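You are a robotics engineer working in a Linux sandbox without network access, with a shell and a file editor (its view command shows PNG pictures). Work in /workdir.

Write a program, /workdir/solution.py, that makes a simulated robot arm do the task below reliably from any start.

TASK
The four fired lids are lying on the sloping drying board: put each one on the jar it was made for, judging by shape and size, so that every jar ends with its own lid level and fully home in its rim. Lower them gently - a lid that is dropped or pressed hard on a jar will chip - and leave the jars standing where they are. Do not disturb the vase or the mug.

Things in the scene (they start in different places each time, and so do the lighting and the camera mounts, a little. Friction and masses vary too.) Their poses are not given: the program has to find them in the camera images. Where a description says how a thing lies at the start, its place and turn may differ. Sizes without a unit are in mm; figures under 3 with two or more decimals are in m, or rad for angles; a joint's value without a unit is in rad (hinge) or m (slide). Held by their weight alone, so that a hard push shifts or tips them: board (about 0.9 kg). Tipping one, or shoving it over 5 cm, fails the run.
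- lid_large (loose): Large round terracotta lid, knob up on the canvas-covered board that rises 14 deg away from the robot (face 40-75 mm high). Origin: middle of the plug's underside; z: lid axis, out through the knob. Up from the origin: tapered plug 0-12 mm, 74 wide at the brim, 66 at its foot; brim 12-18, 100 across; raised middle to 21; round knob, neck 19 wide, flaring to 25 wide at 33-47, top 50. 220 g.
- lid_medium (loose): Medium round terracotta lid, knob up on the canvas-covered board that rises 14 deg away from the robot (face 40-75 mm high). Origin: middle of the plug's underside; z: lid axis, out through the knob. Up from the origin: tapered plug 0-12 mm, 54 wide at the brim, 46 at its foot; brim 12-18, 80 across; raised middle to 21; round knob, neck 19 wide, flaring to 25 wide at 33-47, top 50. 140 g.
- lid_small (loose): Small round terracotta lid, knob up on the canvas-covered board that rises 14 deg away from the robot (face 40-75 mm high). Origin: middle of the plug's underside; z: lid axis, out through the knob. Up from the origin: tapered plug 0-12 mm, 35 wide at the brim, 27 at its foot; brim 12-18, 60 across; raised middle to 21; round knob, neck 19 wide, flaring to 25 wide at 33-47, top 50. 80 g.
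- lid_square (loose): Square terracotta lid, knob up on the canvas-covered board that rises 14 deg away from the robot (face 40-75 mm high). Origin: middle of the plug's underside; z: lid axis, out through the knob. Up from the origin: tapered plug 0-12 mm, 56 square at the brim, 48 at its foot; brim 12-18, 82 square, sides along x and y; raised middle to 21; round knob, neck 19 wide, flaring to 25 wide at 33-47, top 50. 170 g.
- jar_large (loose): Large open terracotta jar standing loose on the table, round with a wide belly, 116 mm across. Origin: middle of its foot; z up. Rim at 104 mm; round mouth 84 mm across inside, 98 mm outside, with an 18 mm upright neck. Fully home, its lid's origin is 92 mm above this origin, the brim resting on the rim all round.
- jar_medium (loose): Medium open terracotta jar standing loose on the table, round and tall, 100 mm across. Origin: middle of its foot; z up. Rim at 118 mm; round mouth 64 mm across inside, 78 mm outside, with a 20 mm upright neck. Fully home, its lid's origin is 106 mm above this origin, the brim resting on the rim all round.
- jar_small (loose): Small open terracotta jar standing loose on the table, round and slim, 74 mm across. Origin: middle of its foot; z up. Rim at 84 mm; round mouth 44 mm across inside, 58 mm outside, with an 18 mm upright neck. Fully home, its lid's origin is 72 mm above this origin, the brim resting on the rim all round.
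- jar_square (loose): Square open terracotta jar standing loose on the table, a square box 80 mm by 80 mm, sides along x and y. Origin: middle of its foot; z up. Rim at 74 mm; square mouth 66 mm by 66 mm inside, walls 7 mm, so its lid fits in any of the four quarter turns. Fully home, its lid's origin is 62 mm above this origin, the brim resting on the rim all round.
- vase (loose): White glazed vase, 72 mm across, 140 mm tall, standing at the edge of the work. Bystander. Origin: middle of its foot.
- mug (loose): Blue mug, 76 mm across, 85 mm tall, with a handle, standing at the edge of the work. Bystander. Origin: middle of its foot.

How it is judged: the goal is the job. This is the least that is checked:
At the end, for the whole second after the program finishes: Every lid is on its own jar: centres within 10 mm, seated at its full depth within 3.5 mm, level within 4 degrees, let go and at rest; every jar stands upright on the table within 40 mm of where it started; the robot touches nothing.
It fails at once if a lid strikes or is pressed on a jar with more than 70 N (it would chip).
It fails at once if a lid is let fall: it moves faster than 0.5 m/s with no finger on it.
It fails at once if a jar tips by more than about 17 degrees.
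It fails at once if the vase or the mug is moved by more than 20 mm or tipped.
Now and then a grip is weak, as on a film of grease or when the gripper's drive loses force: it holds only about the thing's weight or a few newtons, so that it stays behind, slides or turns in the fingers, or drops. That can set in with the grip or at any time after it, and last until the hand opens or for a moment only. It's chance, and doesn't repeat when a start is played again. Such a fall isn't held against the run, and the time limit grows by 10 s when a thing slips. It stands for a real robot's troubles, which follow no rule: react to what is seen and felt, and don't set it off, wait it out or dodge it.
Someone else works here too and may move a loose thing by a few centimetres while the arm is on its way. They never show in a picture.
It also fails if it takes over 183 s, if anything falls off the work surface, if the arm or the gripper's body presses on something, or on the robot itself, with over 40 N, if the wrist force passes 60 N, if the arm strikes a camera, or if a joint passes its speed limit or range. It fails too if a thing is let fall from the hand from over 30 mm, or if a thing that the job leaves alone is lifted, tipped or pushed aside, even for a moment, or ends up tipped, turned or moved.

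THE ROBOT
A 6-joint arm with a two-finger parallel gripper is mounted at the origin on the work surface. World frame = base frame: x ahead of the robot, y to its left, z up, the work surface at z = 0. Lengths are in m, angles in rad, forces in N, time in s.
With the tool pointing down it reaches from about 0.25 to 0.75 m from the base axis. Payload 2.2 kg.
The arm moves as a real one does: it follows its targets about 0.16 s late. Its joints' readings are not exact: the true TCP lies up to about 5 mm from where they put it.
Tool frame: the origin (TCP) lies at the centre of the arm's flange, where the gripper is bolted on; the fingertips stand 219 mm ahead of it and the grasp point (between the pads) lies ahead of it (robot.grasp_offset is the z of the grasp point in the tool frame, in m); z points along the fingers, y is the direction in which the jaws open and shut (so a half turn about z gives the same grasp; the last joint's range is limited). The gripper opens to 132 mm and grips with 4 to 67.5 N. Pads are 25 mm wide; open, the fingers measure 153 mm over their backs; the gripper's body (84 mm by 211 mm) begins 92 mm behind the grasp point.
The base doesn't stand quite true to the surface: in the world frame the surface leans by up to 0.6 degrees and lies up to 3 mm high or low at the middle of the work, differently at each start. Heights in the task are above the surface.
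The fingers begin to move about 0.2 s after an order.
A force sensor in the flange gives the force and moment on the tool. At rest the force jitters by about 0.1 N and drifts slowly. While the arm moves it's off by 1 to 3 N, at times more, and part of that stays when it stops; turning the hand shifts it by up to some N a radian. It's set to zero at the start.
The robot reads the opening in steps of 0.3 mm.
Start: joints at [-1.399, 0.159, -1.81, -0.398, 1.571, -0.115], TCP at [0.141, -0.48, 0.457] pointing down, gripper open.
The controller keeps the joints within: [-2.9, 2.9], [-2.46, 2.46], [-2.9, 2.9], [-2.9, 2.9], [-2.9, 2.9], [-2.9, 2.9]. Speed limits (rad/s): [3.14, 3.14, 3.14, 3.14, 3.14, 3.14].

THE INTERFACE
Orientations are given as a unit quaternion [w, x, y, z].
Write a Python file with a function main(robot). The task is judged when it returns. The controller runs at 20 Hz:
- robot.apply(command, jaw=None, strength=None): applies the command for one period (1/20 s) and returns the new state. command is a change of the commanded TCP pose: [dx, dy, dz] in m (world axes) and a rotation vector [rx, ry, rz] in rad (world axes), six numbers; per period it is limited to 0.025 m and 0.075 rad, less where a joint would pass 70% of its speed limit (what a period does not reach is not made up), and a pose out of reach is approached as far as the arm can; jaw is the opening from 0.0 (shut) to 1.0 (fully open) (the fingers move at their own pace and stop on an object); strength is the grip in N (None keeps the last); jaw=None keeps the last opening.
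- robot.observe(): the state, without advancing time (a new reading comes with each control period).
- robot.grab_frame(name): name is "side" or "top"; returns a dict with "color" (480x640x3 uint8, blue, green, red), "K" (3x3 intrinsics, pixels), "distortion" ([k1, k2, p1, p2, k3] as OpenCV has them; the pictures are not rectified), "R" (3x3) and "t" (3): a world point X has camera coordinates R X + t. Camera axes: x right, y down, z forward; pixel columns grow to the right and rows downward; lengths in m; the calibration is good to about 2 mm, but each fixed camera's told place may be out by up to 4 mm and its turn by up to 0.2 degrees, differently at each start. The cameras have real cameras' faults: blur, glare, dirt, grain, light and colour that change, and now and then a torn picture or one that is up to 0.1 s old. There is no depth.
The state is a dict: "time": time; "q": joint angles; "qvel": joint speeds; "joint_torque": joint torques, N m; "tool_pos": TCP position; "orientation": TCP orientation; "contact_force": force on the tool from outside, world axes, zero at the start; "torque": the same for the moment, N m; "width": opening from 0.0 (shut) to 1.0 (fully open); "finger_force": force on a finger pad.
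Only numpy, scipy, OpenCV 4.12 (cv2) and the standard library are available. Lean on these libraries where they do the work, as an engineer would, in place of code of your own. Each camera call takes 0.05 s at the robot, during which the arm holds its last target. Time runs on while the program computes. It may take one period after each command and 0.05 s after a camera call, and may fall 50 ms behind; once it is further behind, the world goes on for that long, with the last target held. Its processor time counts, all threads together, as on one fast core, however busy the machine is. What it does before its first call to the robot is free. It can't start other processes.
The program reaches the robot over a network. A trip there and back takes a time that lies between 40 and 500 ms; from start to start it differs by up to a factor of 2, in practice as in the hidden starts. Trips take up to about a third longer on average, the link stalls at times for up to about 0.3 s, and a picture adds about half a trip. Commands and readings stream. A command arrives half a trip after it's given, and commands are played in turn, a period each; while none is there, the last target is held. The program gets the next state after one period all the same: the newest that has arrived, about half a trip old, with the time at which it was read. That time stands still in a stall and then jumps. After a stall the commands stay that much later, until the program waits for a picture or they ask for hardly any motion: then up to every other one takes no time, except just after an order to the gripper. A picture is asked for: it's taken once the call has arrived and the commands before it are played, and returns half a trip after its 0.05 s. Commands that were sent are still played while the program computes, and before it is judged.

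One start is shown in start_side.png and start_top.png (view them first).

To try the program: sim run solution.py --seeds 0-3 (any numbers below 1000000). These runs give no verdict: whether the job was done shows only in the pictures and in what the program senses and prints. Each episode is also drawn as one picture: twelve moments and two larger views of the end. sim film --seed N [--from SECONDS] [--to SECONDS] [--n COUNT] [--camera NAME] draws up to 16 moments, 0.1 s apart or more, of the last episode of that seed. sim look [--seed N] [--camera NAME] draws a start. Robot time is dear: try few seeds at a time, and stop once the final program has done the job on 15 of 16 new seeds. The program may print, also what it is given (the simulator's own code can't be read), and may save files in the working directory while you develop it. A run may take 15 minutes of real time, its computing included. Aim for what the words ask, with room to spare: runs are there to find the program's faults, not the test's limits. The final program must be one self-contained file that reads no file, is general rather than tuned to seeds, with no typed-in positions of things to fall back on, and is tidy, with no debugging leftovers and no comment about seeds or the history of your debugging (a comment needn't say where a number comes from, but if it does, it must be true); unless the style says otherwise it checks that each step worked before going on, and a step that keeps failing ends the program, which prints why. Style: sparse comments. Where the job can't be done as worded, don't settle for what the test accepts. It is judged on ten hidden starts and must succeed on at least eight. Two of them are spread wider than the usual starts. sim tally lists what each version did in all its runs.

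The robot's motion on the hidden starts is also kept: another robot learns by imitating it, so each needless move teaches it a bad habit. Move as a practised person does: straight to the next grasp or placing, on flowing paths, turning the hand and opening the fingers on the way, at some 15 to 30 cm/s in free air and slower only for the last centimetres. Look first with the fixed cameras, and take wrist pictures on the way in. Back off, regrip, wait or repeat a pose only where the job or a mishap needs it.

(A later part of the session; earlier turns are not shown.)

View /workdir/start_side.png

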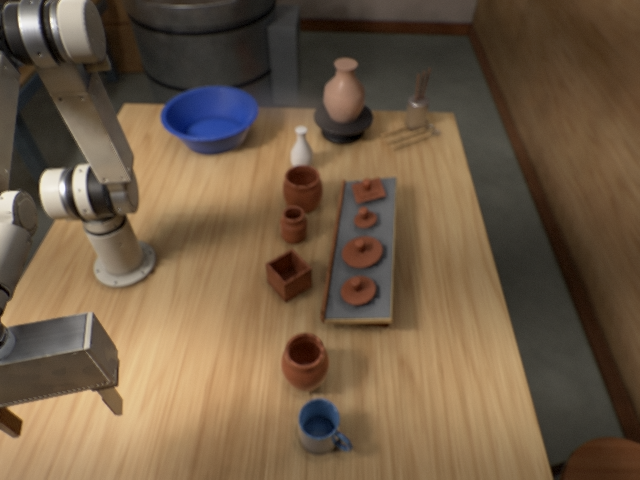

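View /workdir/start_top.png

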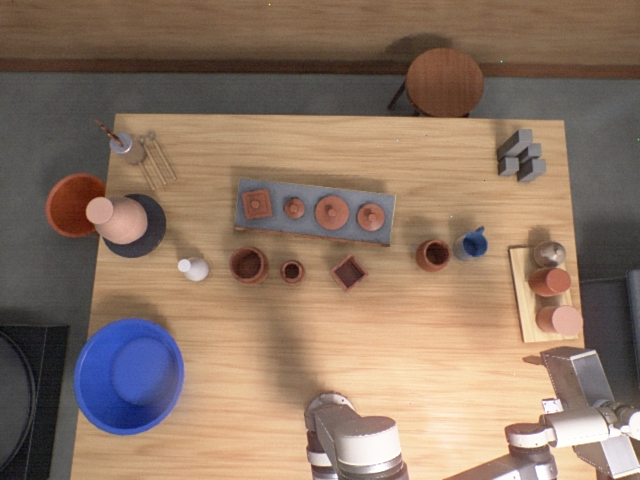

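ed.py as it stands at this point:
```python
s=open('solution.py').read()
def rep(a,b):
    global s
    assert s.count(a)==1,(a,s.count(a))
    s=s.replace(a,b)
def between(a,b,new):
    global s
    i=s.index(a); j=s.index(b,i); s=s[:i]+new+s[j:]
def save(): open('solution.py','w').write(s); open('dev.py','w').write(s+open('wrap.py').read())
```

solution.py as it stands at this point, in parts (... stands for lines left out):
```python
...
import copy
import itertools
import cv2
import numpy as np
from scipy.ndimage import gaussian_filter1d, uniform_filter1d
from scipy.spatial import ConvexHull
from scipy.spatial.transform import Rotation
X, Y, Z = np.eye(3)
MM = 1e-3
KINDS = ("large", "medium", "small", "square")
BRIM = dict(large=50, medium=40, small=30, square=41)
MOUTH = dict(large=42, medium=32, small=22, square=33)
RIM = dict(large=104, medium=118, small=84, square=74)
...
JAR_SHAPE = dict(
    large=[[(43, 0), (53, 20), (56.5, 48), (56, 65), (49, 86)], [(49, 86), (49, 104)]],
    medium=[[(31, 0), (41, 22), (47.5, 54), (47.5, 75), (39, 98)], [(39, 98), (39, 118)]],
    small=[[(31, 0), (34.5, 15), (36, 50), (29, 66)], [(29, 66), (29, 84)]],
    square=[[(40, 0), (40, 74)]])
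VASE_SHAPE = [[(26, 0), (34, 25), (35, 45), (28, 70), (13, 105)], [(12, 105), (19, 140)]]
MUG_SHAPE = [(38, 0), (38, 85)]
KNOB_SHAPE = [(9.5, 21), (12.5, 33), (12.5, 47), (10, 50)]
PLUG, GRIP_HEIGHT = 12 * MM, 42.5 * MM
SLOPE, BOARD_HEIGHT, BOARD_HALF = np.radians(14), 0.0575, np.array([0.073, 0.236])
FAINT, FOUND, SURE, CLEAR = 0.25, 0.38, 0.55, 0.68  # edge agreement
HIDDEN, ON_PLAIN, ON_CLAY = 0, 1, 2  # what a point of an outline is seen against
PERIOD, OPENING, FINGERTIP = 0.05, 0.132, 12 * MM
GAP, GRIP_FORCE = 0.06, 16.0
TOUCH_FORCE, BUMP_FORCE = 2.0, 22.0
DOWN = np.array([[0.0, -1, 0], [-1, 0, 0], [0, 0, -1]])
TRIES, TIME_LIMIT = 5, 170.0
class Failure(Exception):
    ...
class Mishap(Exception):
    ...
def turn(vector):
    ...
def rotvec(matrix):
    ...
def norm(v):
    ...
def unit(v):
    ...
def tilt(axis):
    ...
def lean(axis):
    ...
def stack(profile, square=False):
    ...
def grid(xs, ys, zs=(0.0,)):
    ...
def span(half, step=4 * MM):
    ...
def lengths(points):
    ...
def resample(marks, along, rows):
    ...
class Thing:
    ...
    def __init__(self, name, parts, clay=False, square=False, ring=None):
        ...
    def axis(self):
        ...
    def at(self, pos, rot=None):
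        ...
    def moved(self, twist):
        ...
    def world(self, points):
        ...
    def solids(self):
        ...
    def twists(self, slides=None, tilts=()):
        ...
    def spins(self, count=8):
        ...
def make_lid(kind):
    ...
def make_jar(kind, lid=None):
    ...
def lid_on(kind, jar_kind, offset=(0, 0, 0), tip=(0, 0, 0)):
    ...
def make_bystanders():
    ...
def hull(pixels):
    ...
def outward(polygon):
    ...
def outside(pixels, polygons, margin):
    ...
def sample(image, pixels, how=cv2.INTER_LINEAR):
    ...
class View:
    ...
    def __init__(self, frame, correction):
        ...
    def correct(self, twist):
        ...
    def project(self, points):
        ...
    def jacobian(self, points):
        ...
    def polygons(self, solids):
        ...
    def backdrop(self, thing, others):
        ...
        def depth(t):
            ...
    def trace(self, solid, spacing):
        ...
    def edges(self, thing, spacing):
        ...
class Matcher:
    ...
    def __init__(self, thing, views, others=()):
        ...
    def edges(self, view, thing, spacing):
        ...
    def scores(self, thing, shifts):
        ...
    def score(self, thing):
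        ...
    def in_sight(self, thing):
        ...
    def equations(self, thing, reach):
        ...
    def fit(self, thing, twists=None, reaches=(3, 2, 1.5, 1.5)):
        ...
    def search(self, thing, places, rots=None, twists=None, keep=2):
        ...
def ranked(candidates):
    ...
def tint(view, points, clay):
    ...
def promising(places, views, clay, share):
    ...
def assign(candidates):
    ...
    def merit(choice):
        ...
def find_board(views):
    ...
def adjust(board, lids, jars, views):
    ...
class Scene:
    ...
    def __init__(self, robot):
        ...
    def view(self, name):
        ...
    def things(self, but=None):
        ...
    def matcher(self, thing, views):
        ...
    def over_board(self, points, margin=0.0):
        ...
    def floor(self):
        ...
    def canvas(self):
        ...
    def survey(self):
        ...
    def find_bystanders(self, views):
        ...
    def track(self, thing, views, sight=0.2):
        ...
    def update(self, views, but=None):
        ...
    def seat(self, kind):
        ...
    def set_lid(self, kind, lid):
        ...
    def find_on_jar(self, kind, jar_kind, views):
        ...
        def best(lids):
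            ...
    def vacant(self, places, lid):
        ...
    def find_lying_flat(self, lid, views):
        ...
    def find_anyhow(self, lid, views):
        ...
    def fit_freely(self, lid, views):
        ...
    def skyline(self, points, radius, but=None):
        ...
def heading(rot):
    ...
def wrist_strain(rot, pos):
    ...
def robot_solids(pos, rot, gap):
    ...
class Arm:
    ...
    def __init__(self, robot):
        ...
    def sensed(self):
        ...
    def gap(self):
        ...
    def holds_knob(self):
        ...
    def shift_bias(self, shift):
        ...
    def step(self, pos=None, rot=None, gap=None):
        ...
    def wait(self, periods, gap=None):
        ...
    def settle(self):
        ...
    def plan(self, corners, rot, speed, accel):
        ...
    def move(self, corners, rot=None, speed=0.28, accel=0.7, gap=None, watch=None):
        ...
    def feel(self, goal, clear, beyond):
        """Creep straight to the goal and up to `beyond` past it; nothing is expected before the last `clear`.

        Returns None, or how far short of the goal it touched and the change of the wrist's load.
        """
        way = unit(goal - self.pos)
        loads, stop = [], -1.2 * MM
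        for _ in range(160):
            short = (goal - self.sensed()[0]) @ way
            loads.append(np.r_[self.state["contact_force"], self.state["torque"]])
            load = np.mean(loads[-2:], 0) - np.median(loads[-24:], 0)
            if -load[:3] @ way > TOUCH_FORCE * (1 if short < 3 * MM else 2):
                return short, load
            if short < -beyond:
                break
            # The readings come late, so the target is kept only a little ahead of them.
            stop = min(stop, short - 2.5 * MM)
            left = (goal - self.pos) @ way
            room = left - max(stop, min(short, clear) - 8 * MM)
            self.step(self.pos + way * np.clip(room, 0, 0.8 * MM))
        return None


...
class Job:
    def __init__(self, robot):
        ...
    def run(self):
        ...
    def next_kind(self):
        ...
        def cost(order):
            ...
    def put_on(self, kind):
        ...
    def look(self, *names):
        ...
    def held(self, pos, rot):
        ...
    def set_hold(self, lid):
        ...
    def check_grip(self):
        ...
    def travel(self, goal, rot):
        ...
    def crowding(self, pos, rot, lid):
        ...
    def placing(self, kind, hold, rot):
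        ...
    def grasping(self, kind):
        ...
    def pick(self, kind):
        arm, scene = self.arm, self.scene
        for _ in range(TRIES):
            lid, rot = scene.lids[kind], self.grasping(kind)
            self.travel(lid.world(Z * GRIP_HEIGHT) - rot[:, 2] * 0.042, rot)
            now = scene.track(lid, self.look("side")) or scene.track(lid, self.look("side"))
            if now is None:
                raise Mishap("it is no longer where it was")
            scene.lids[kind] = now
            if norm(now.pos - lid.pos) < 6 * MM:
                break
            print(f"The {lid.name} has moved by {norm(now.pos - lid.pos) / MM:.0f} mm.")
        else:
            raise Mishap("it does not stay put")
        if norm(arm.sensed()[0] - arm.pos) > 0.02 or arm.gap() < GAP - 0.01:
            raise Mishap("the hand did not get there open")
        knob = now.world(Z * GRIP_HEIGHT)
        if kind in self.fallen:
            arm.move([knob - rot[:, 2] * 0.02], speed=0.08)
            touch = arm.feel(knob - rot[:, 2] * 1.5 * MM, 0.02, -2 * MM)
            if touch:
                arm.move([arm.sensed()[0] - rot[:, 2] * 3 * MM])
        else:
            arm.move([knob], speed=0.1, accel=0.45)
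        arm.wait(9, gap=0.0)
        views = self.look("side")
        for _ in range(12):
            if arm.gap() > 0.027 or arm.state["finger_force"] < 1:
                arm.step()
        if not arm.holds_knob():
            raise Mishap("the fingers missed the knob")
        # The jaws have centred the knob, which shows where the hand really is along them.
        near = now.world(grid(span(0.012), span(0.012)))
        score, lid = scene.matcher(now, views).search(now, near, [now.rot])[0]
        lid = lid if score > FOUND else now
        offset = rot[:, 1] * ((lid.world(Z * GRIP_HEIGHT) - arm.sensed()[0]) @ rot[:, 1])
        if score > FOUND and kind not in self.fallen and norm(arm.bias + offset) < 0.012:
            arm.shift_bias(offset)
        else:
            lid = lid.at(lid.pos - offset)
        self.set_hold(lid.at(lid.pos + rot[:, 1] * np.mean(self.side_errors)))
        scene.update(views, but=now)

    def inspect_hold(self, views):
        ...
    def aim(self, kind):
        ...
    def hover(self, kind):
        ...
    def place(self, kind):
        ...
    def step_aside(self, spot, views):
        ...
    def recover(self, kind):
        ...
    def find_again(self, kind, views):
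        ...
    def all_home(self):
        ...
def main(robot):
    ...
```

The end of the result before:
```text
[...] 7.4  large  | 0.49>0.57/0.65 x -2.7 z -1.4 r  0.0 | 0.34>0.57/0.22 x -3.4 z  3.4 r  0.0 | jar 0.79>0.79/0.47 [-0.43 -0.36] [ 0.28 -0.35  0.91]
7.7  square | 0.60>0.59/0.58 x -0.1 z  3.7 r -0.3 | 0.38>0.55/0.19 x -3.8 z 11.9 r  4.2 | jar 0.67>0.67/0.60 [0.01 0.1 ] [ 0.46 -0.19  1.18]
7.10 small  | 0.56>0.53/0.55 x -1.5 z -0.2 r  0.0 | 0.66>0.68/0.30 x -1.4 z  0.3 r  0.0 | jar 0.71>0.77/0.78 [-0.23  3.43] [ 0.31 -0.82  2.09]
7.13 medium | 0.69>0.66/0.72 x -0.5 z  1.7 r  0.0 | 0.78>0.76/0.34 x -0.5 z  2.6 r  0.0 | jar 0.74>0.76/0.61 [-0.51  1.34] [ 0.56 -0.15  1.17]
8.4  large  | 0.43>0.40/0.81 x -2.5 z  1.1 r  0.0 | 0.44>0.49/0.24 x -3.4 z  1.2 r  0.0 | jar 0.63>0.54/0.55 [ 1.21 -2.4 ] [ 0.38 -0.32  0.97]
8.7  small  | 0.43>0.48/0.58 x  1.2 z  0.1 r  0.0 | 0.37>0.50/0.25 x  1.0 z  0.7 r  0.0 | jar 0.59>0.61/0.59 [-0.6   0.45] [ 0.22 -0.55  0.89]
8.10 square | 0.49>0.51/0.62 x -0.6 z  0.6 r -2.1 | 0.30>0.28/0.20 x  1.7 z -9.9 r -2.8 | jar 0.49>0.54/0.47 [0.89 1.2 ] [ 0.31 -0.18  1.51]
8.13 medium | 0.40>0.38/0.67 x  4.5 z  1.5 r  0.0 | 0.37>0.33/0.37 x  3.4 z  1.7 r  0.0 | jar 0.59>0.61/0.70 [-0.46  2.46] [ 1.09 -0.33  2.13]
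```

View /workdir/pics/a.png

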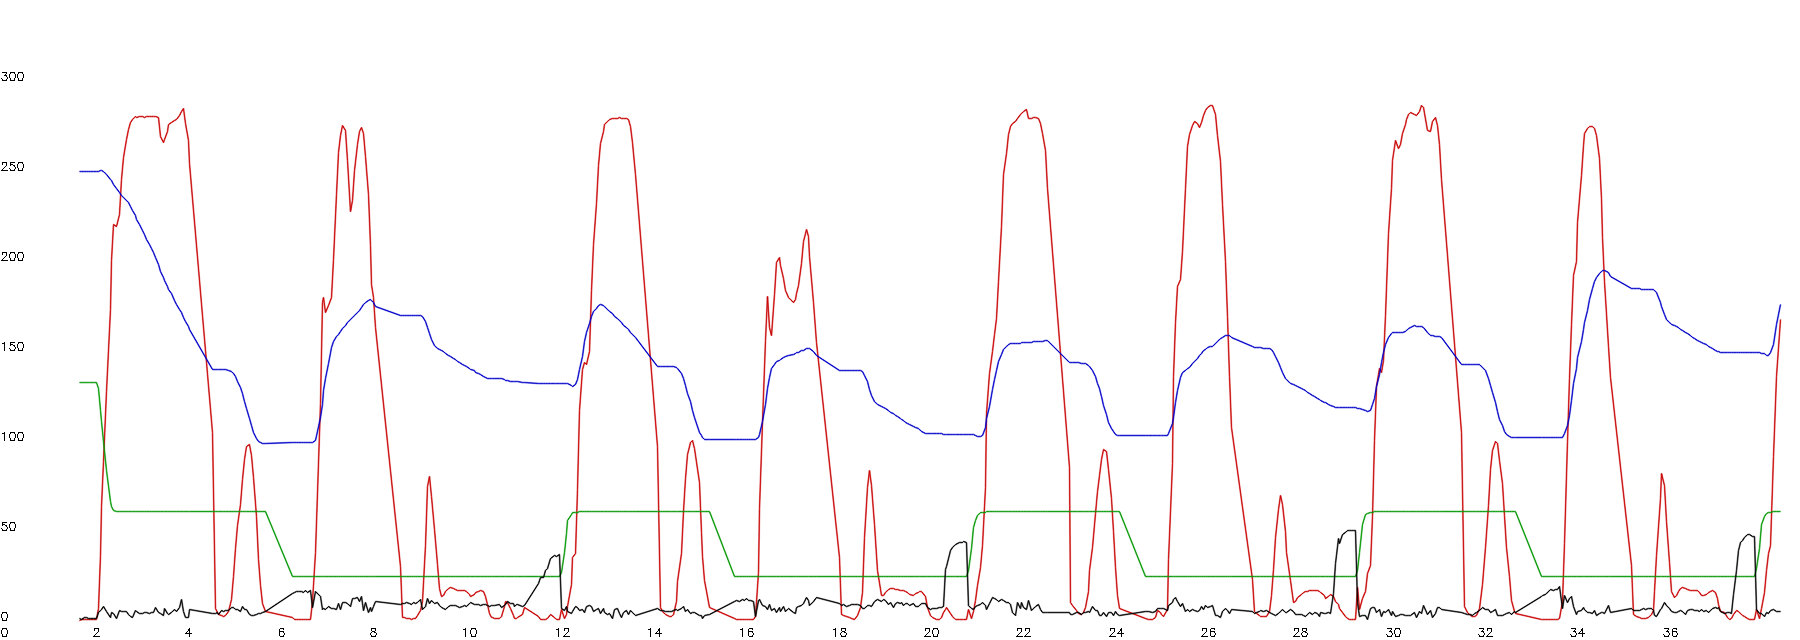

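```bash
cd /workdir; python3 - <<'E'
from ed import *
rep("loads, stop = [], -1.2 * MM","loads, stop = [], -2 * MM")
rep("arm.wait(9, gap=0.0)","arm.wait(8, gap=0.0)")
save()
E
cat > injA.py <<'E'

_m2=main
def main(robot):
    rng=np.random.default_rng(int(abs(robot.observe()['joint_torque'][2])*1e6)); done=set()
    op,oh,ol=Job.pick,Job.hover,Job.place
    def pick(self,k):
        if ('p',k) not in done:
            done.add(('p',k)); l=self.scene.lids[k]; self.scene.lids[k]=l.at(l.world(turn(Z*rng.uniform(0,7))@X*rng.uniform(.02,.045)))
        op(self,k)
    def place(self,k):
        if ('j',k) not in done:
            done.add(('j',k)); l=self.scene.jars[k]; self.scene.jars[k]=l.at(l.world(turn(Z*rng.uniform(0,7))@X*rng.uniform(.02,.04)),l.rot@turn(Z*rng.uniform(-.3,.3))); self.true=l
        ol(self,k)
    def hover(self,k):
        h,r=oh(self,k)
        if ('h',k) not in done:
            done.add(('h',k)); self.e=turn(Z*rng.uniform(0,7))@X*rng.uniform(.007,.013); print('INJECT aim',k,self.e*1e3,'jar err',(self.scene.jars[k].pos-self.true.pos)*1e3)
        return h+self.e,r
    Job.pick,Job.hover,Job.place=pick,hover,place
    try: _m2(robot)
    finally: Job.pick,Job.hover,Job.place=op,oh,ol
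E
cat > injB.py <<'E'

_m2=main
def main(robot):
    rng=np.random.default_rng(int(abs(robot.observe()['joint_torque'][2])*1e6)); done=set(); cnt=[-99]
    ol,oo,fa=Job.place,Job.put_on,Job.find_again
    def place(self,k):
        if k not in done: done.add(k); cnt[0]=int(rng.integers(6,34)); print('INJECT drop',k,cnt[0])
        ol(self,k)
    def put_on(self,k):
        try: oo(self,k)
        except Failure as f:
            print('GIVEUP',f); l=self.scene.lids.pop(k); self.scene.bystanders[l.name]=l
            if self.hold or not self.scene.lids: raise
            Job.all_home=lambda s:True
    def find(self,k,v):
        v=fa(self,k,v); l=self.scene.lids.get(k); print('  found t%.1f'%self.arm.state['time'],k,l and (l.pos,round(np.degrees(tilt(l.axis))),round(self.scene.matcher(l,v).score(l),2))); return v
    class W:
        grasp_offset=robot.grasp_offset; observe=staticmethod(robot.observe); grab_frame=staticmethod(robot.grab_frame)
        def apply(s,c,jaw=None,strength=None):
            cnt[0]-=1
            return robot.apply(c,jaw=.25 if cnt[0]==0 else jaw,strength=strength)
    ah=Job.all_home; Job.place,Job.put_on,Job.find_again=place,put_on,find
    try: _m2(W())
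    finally: Job.place,Job.put_on,Job.find_again,Job.all_home=ol,oo,fa,ah
E
cat dev.py injA.py > devA.py; cat dev.py injB.py > devB.py; sim run devA.py --seeds 8-9; sim run devB.py --seeds 10-12
```

```text
seed 8: ran (60.59 s, 1.56 s of it while the program computed)
  peaks (forces smoothed over 0.04 s; joint_speed as a share of its limit): {'wrist_N': 24.99, 'joint_speed': 0.4}
  printed:
    The square lid has moved by 36 mm.
    The square jar has moved by 23 mm.
    INJECT aim square [-4.098  7.468  0.   ] jar err [-0.383  0.982  0.   ]
      feel t13.6 (np.float64(0.9), array([-0.371, -0.312,  2.103, -0.09 ,  0.075,  0.01 ])) bias [-3.856 -0.024 -0.939]
    The large lid has moved by 44 mm.
    The large jar has moved by 23 mm.
    INJECT aim large [-7.035 -6.106  0.   ] jar err [-0.408  0.35   0.   ]
      feel t23.4 (np.float64(7.0), array([-1.327,  1.914,  5.368,  0.329,  0.493, -0.066])) bias [-2.469 -0.158 -0.594]
    The large lid stopped 7 mm short of home.
      feel t27.0 (np.float64(-0.2), array([-0.972, -1.213,  2.486, -0.217,  0.174,  0.019])) bias [-2.469 -0.158 -0.594]
    The small lid has moved by 40 mm.
    The small jar has moved by 35 mm.
    INJECT aim small [ -4.043 -11.248   0.   ] jar err [0.238 0.157 0.   ]
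      feel t37.5 (np.float64(9.0), array([-2.518,  2.003,  8.825,  0.453,  0.725, -0.03 ])) bias [-1.831 -0.22  -0.435]
    The small lid stopped 9 mm short of home.
      feel t40.5 (np.float64(6.9), array([-1.055,  1.416,  6.041,  0.287,  0.257,  0.007])) bias [-1.831 -0.22  -0.435]
    The small lid stopped 7 mm short of home.
      feel t43.7 (np.float64(3.0), array([-0.913,  1.576,  4.367,  0.305,  0.231, -0.017])) bias [-1.831 -0.22  -0.435]
    The medium lid has moved by 37 mm.
    The medium jar has moved by 28 mm.
    INJECT aim medium [9.817 4.404 0.   ] jar err [0.013 0.303 0.   ]
      feel t53.3 (np.float64(9.5), array([-1.159,  0.029,  4.201,  0.043,  0.263,  0.012])) bias [-2.499 -0.156 -0.601]
    The medium lid stopped 9 mm short of home.
      feel t56.8 (np.float64(-0.2), array([-1.37 ,  0.347,  2.272,  0.06 ,  0.441,  0.005])) bias [-2.499 -0.156 -0.601]
    All four lids are on their jars.
    log 10 pictures 28
seed 9: ran (54.74 s, 2.05 s of it while the program computed)
  peaks (forces smoothed over 0.04 s; joint_speed as a share of its limit): {'wrist_N': 19.79, 'joint_speed': 0.25}
  printed:
    The square lid has moved by 29 mm.
    The square jar has moved by 25 mm.
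    INJECT aim square [11.461  4.3    0.   ] jar err [0.244 1.515 0.   ]
      feel t12.0 (np.float64(9.1), array([-2.873, -0.302,  8.721, -0.061,  0.575, -0.009])) bias [-1.368 -0.002 -0.341]
    The square lid stopped 9 mm short of home.
      feel t15.7 (np.float64(-2.2), array([-0.33 ,  0.033,  2.409,  0.035,  0.263, -0.005])) bias [-1.368 -0.002 -0.341]
    The small lid has moved by 35 mm.
    The small jar has moved by 25 mm.
    INJECT aim small [-12.289   3.804   0.   ] jar err [0.654 1.054 0.   ]
      feel t24.4 (np.float64(10.4), array([-3.377, -0.923,  9.226, -0.245,  0.968,  0.007])) bias [-2.001 -0.003 -0.498]
    The small lid stopped 10 mm short of home.
      feel t27.7 (np.float64(0.5), array([ 1.358, -0.528,  2.58 , -0.162, -0.207,  0.004])) bias [-2.001 -0.003 -0.498]
    The large lid has moved by 37 mm.
    33.0 s, large lid: it slipped out of the fingers
    INJECT aim large [11.357  2.691  0.   ] jar err [ 0.151 -0.004  0.   ]
      feel t45.4 (np.float64(12.2), array([-2.042,  0.425,  5.931,  0.063,  0.439,  0.002])) bias [-2.414 -0.004 -0.601]
    The large lid stopped 12 mm short of home.
      feel t48.0 (np.float64(9.9), array([-2.078, -1.378,  4.106, -0.273,  0.525,  0.026])) bias [-2.414 -0.004 -0.601]
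    The large lid stopped 10 mm short of home.
      feel t50.8 (np.float64(7.3), array([-1.927,  2.556,  5.656,  0.379,  0.532, -0.012])) bias [-2.414 -0.004 -0.601]
    The large lid stopped 7 mm short of home.
      feel t53.0 (np.float64(15.1), array([-2.945, -0.176,  4.978,  0.02 ,  0.671,  0.019])) bias [-2.414 -0.004 -0.601]
    The large lid stopped 15 mm short of home.
    Stopped: the large lid does not go home in its jar
    log 9 pictures 27
seed 8 drawn, picture: /workdir/pics/film_23_8.png
seed 9 drawn, picture: /workdir/pics/film_23_9.png
2 run
seed 10: ran (42.35 s, 2.93 s of it while the program computed)
  peaks (forces smoothed over 0.04 s; joint_speed as a share of its limit): {'wrist_N': 12.51, 'joint_speed': 0.45}
  printed:
    INJECT drop small 20
    9.3 s, small lid: it slipped out of the fingers
      found t10.7 small None
    INJECT drop large 31
    16.5 s, large lid: it slipped out of the fingers
      found t17.9 large None
    INJECT drop square 30
    23.8 s, square lid: it slipped out of the fingers
      found t25.3 square None
    INJECT drop medium 8
    29.7 s, medium lid: it slipped out of the fingers
      found t31.5 medium (array([ 0.549, -0.104,  0.058]), 14, np.float64(0.93))
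      feel t38.8 (np.float64(1.1), array([-0.444,  0.654,  2.646,  0.213,  0.267, -0.032])) bias [-2.775  0.572 -0.702]
    All four lids are on their jars.
    log 11 pictures 26
seed 11: ran (73.29 s, 10.79 s of it while the program computed)
  peaks (forces smoothed over 0.04 s; joint_speed as a share of its limit): {'wrist_N': 35.63, 'joint_speed': 0.59}
  printed:
    INJECT drop small 15
    7.5 s, small lid: it slipped out of the fingers
      found t11.8 small (array([ 0.454, -0.031,  0.   ]), 0, np.float64(0.4))
    15.5 s, small lid: it is no longer where it was
      found t20.0 small (array([ 0.437, -0.023,  0.036]), 126, np.float64(0.6))
    GIVEUP the hand cannot get at the knob of the small lid, which lies tilted by 126 degrees
    INJECT drop large 13
    26.7 s, large lid: it slipped out of the fingers
      found t31.0 large (array([0.574, 0.034, 0.015]), 28, np.float64(0.74))
      feel t37.3 None bias [-3.884  0.359 -0.936]
      feel t42.1 (np.float64(1.9), array([ 0.034, -0.148,  2.085,  0.029,  0.098,  0.034])) bias [-3.884  0.359 -0.936]
    INJECT drop square 29
    48.1 s, square lid: it slipped out of the fingers
      found t52.5 square (array([ 0.462, -0.204, -0.003]), 5, np.float64(0.71))
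      feel t60.1 None bias [-4.186  0.387 -1.009]
      feel t64.1 (np.float64(17.7), array([-1.04 , -1.475,  4.084, -0.41 ,  0.264,  0.026])) bias [-4.186  0.387 -1.009]
    The square lid stopped 18 mm short of home.
      feel t66.4 (np.float64(15.8), array([-3.665, -0.522,  5.867, -0.05 ,  0.681,  0.01 ])) bias [-4.186  0.387 -1.009]
    The square lid stopped 16 mm short of home.
      feel t68.9 (np.float64(12.6), array([-0.15 ,  1.379,  5.807,  0.284,  0.183, -0.046])) bias [-4.186  0.387 -1.009]
    The square lid stopped 13 mm short of home.
      feel t71.5 (np.float64(11.8), array([-1.045,  0.819,  4.849,  0.203,  0.228, -0.002])) bias [-4.186  0.387 -1.009]
    The square lid stopped 12 mm short of home.
    GIVEUP the square lid does not go home in its jar
    Stopped: the square lid does not go home in its jar
    log 12 pictures 35
seed 12: stopped at 62.65 s: the force at the wrist passed 60 N (62.65 s, 6.99 s of it while the program computed)
  peaks (forces smoothed over 0.04 s; joint_speed as a share of its limit): {'wrist_N': 60.15, 'joint_speed': 0.7}
  printed:
    INJECT drop large 29
    9.9 s, large lid: it slipped out of the fingers
      found t11.5 large None
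    INJECT drop square 12
    16.7 s, square lid: it slipped out of the fingers
      found t18.6 square (array([0.551, 0.118, 0.047]), 14, np.float64(0.73))
      feel t28.3 (np.float64(-2.1), array([-0.894, -0.331,  2.185, -0.056,  0.124, -0.012])) bias [-2.849  0.394 -0.628]
    INJECT drop small 8
    33.9 s, small lid: it slipped out of the fingers
      found t38.6 small (array([ 0.442, -0.012,  0.007]), 38, np.float64(0.85))
    41.7 s, small lid: the hand did not get there open
      found t45.9 small (array([ 0.443, -0.013,  0.007]), 38, np.float64(0.85))
    49.2 s, small lid: the hand did not get there open
      found t53.4 small (array([ 0.442, -0.013,  0.007]), 37, np.float64(0.85))
      feel t58.5 None bias [-3.684  0.317 -0.829]
      feel t62.2 (np.float64(-0.0), array([-0.871,  1.252,  5.79 ,  0.   ,  0.242, -0.033])) bias [-3.684  0.317 -0.829]
    log 13 pictures 33
seed 10 drawn, picture: /workdir/pics/film_26_10.png
seed 11 drawn, picture: /workdir/pics/film_26_11.png
seed 12 drawn, picture: /workdir/pics/film_26_12.png
3 run
```

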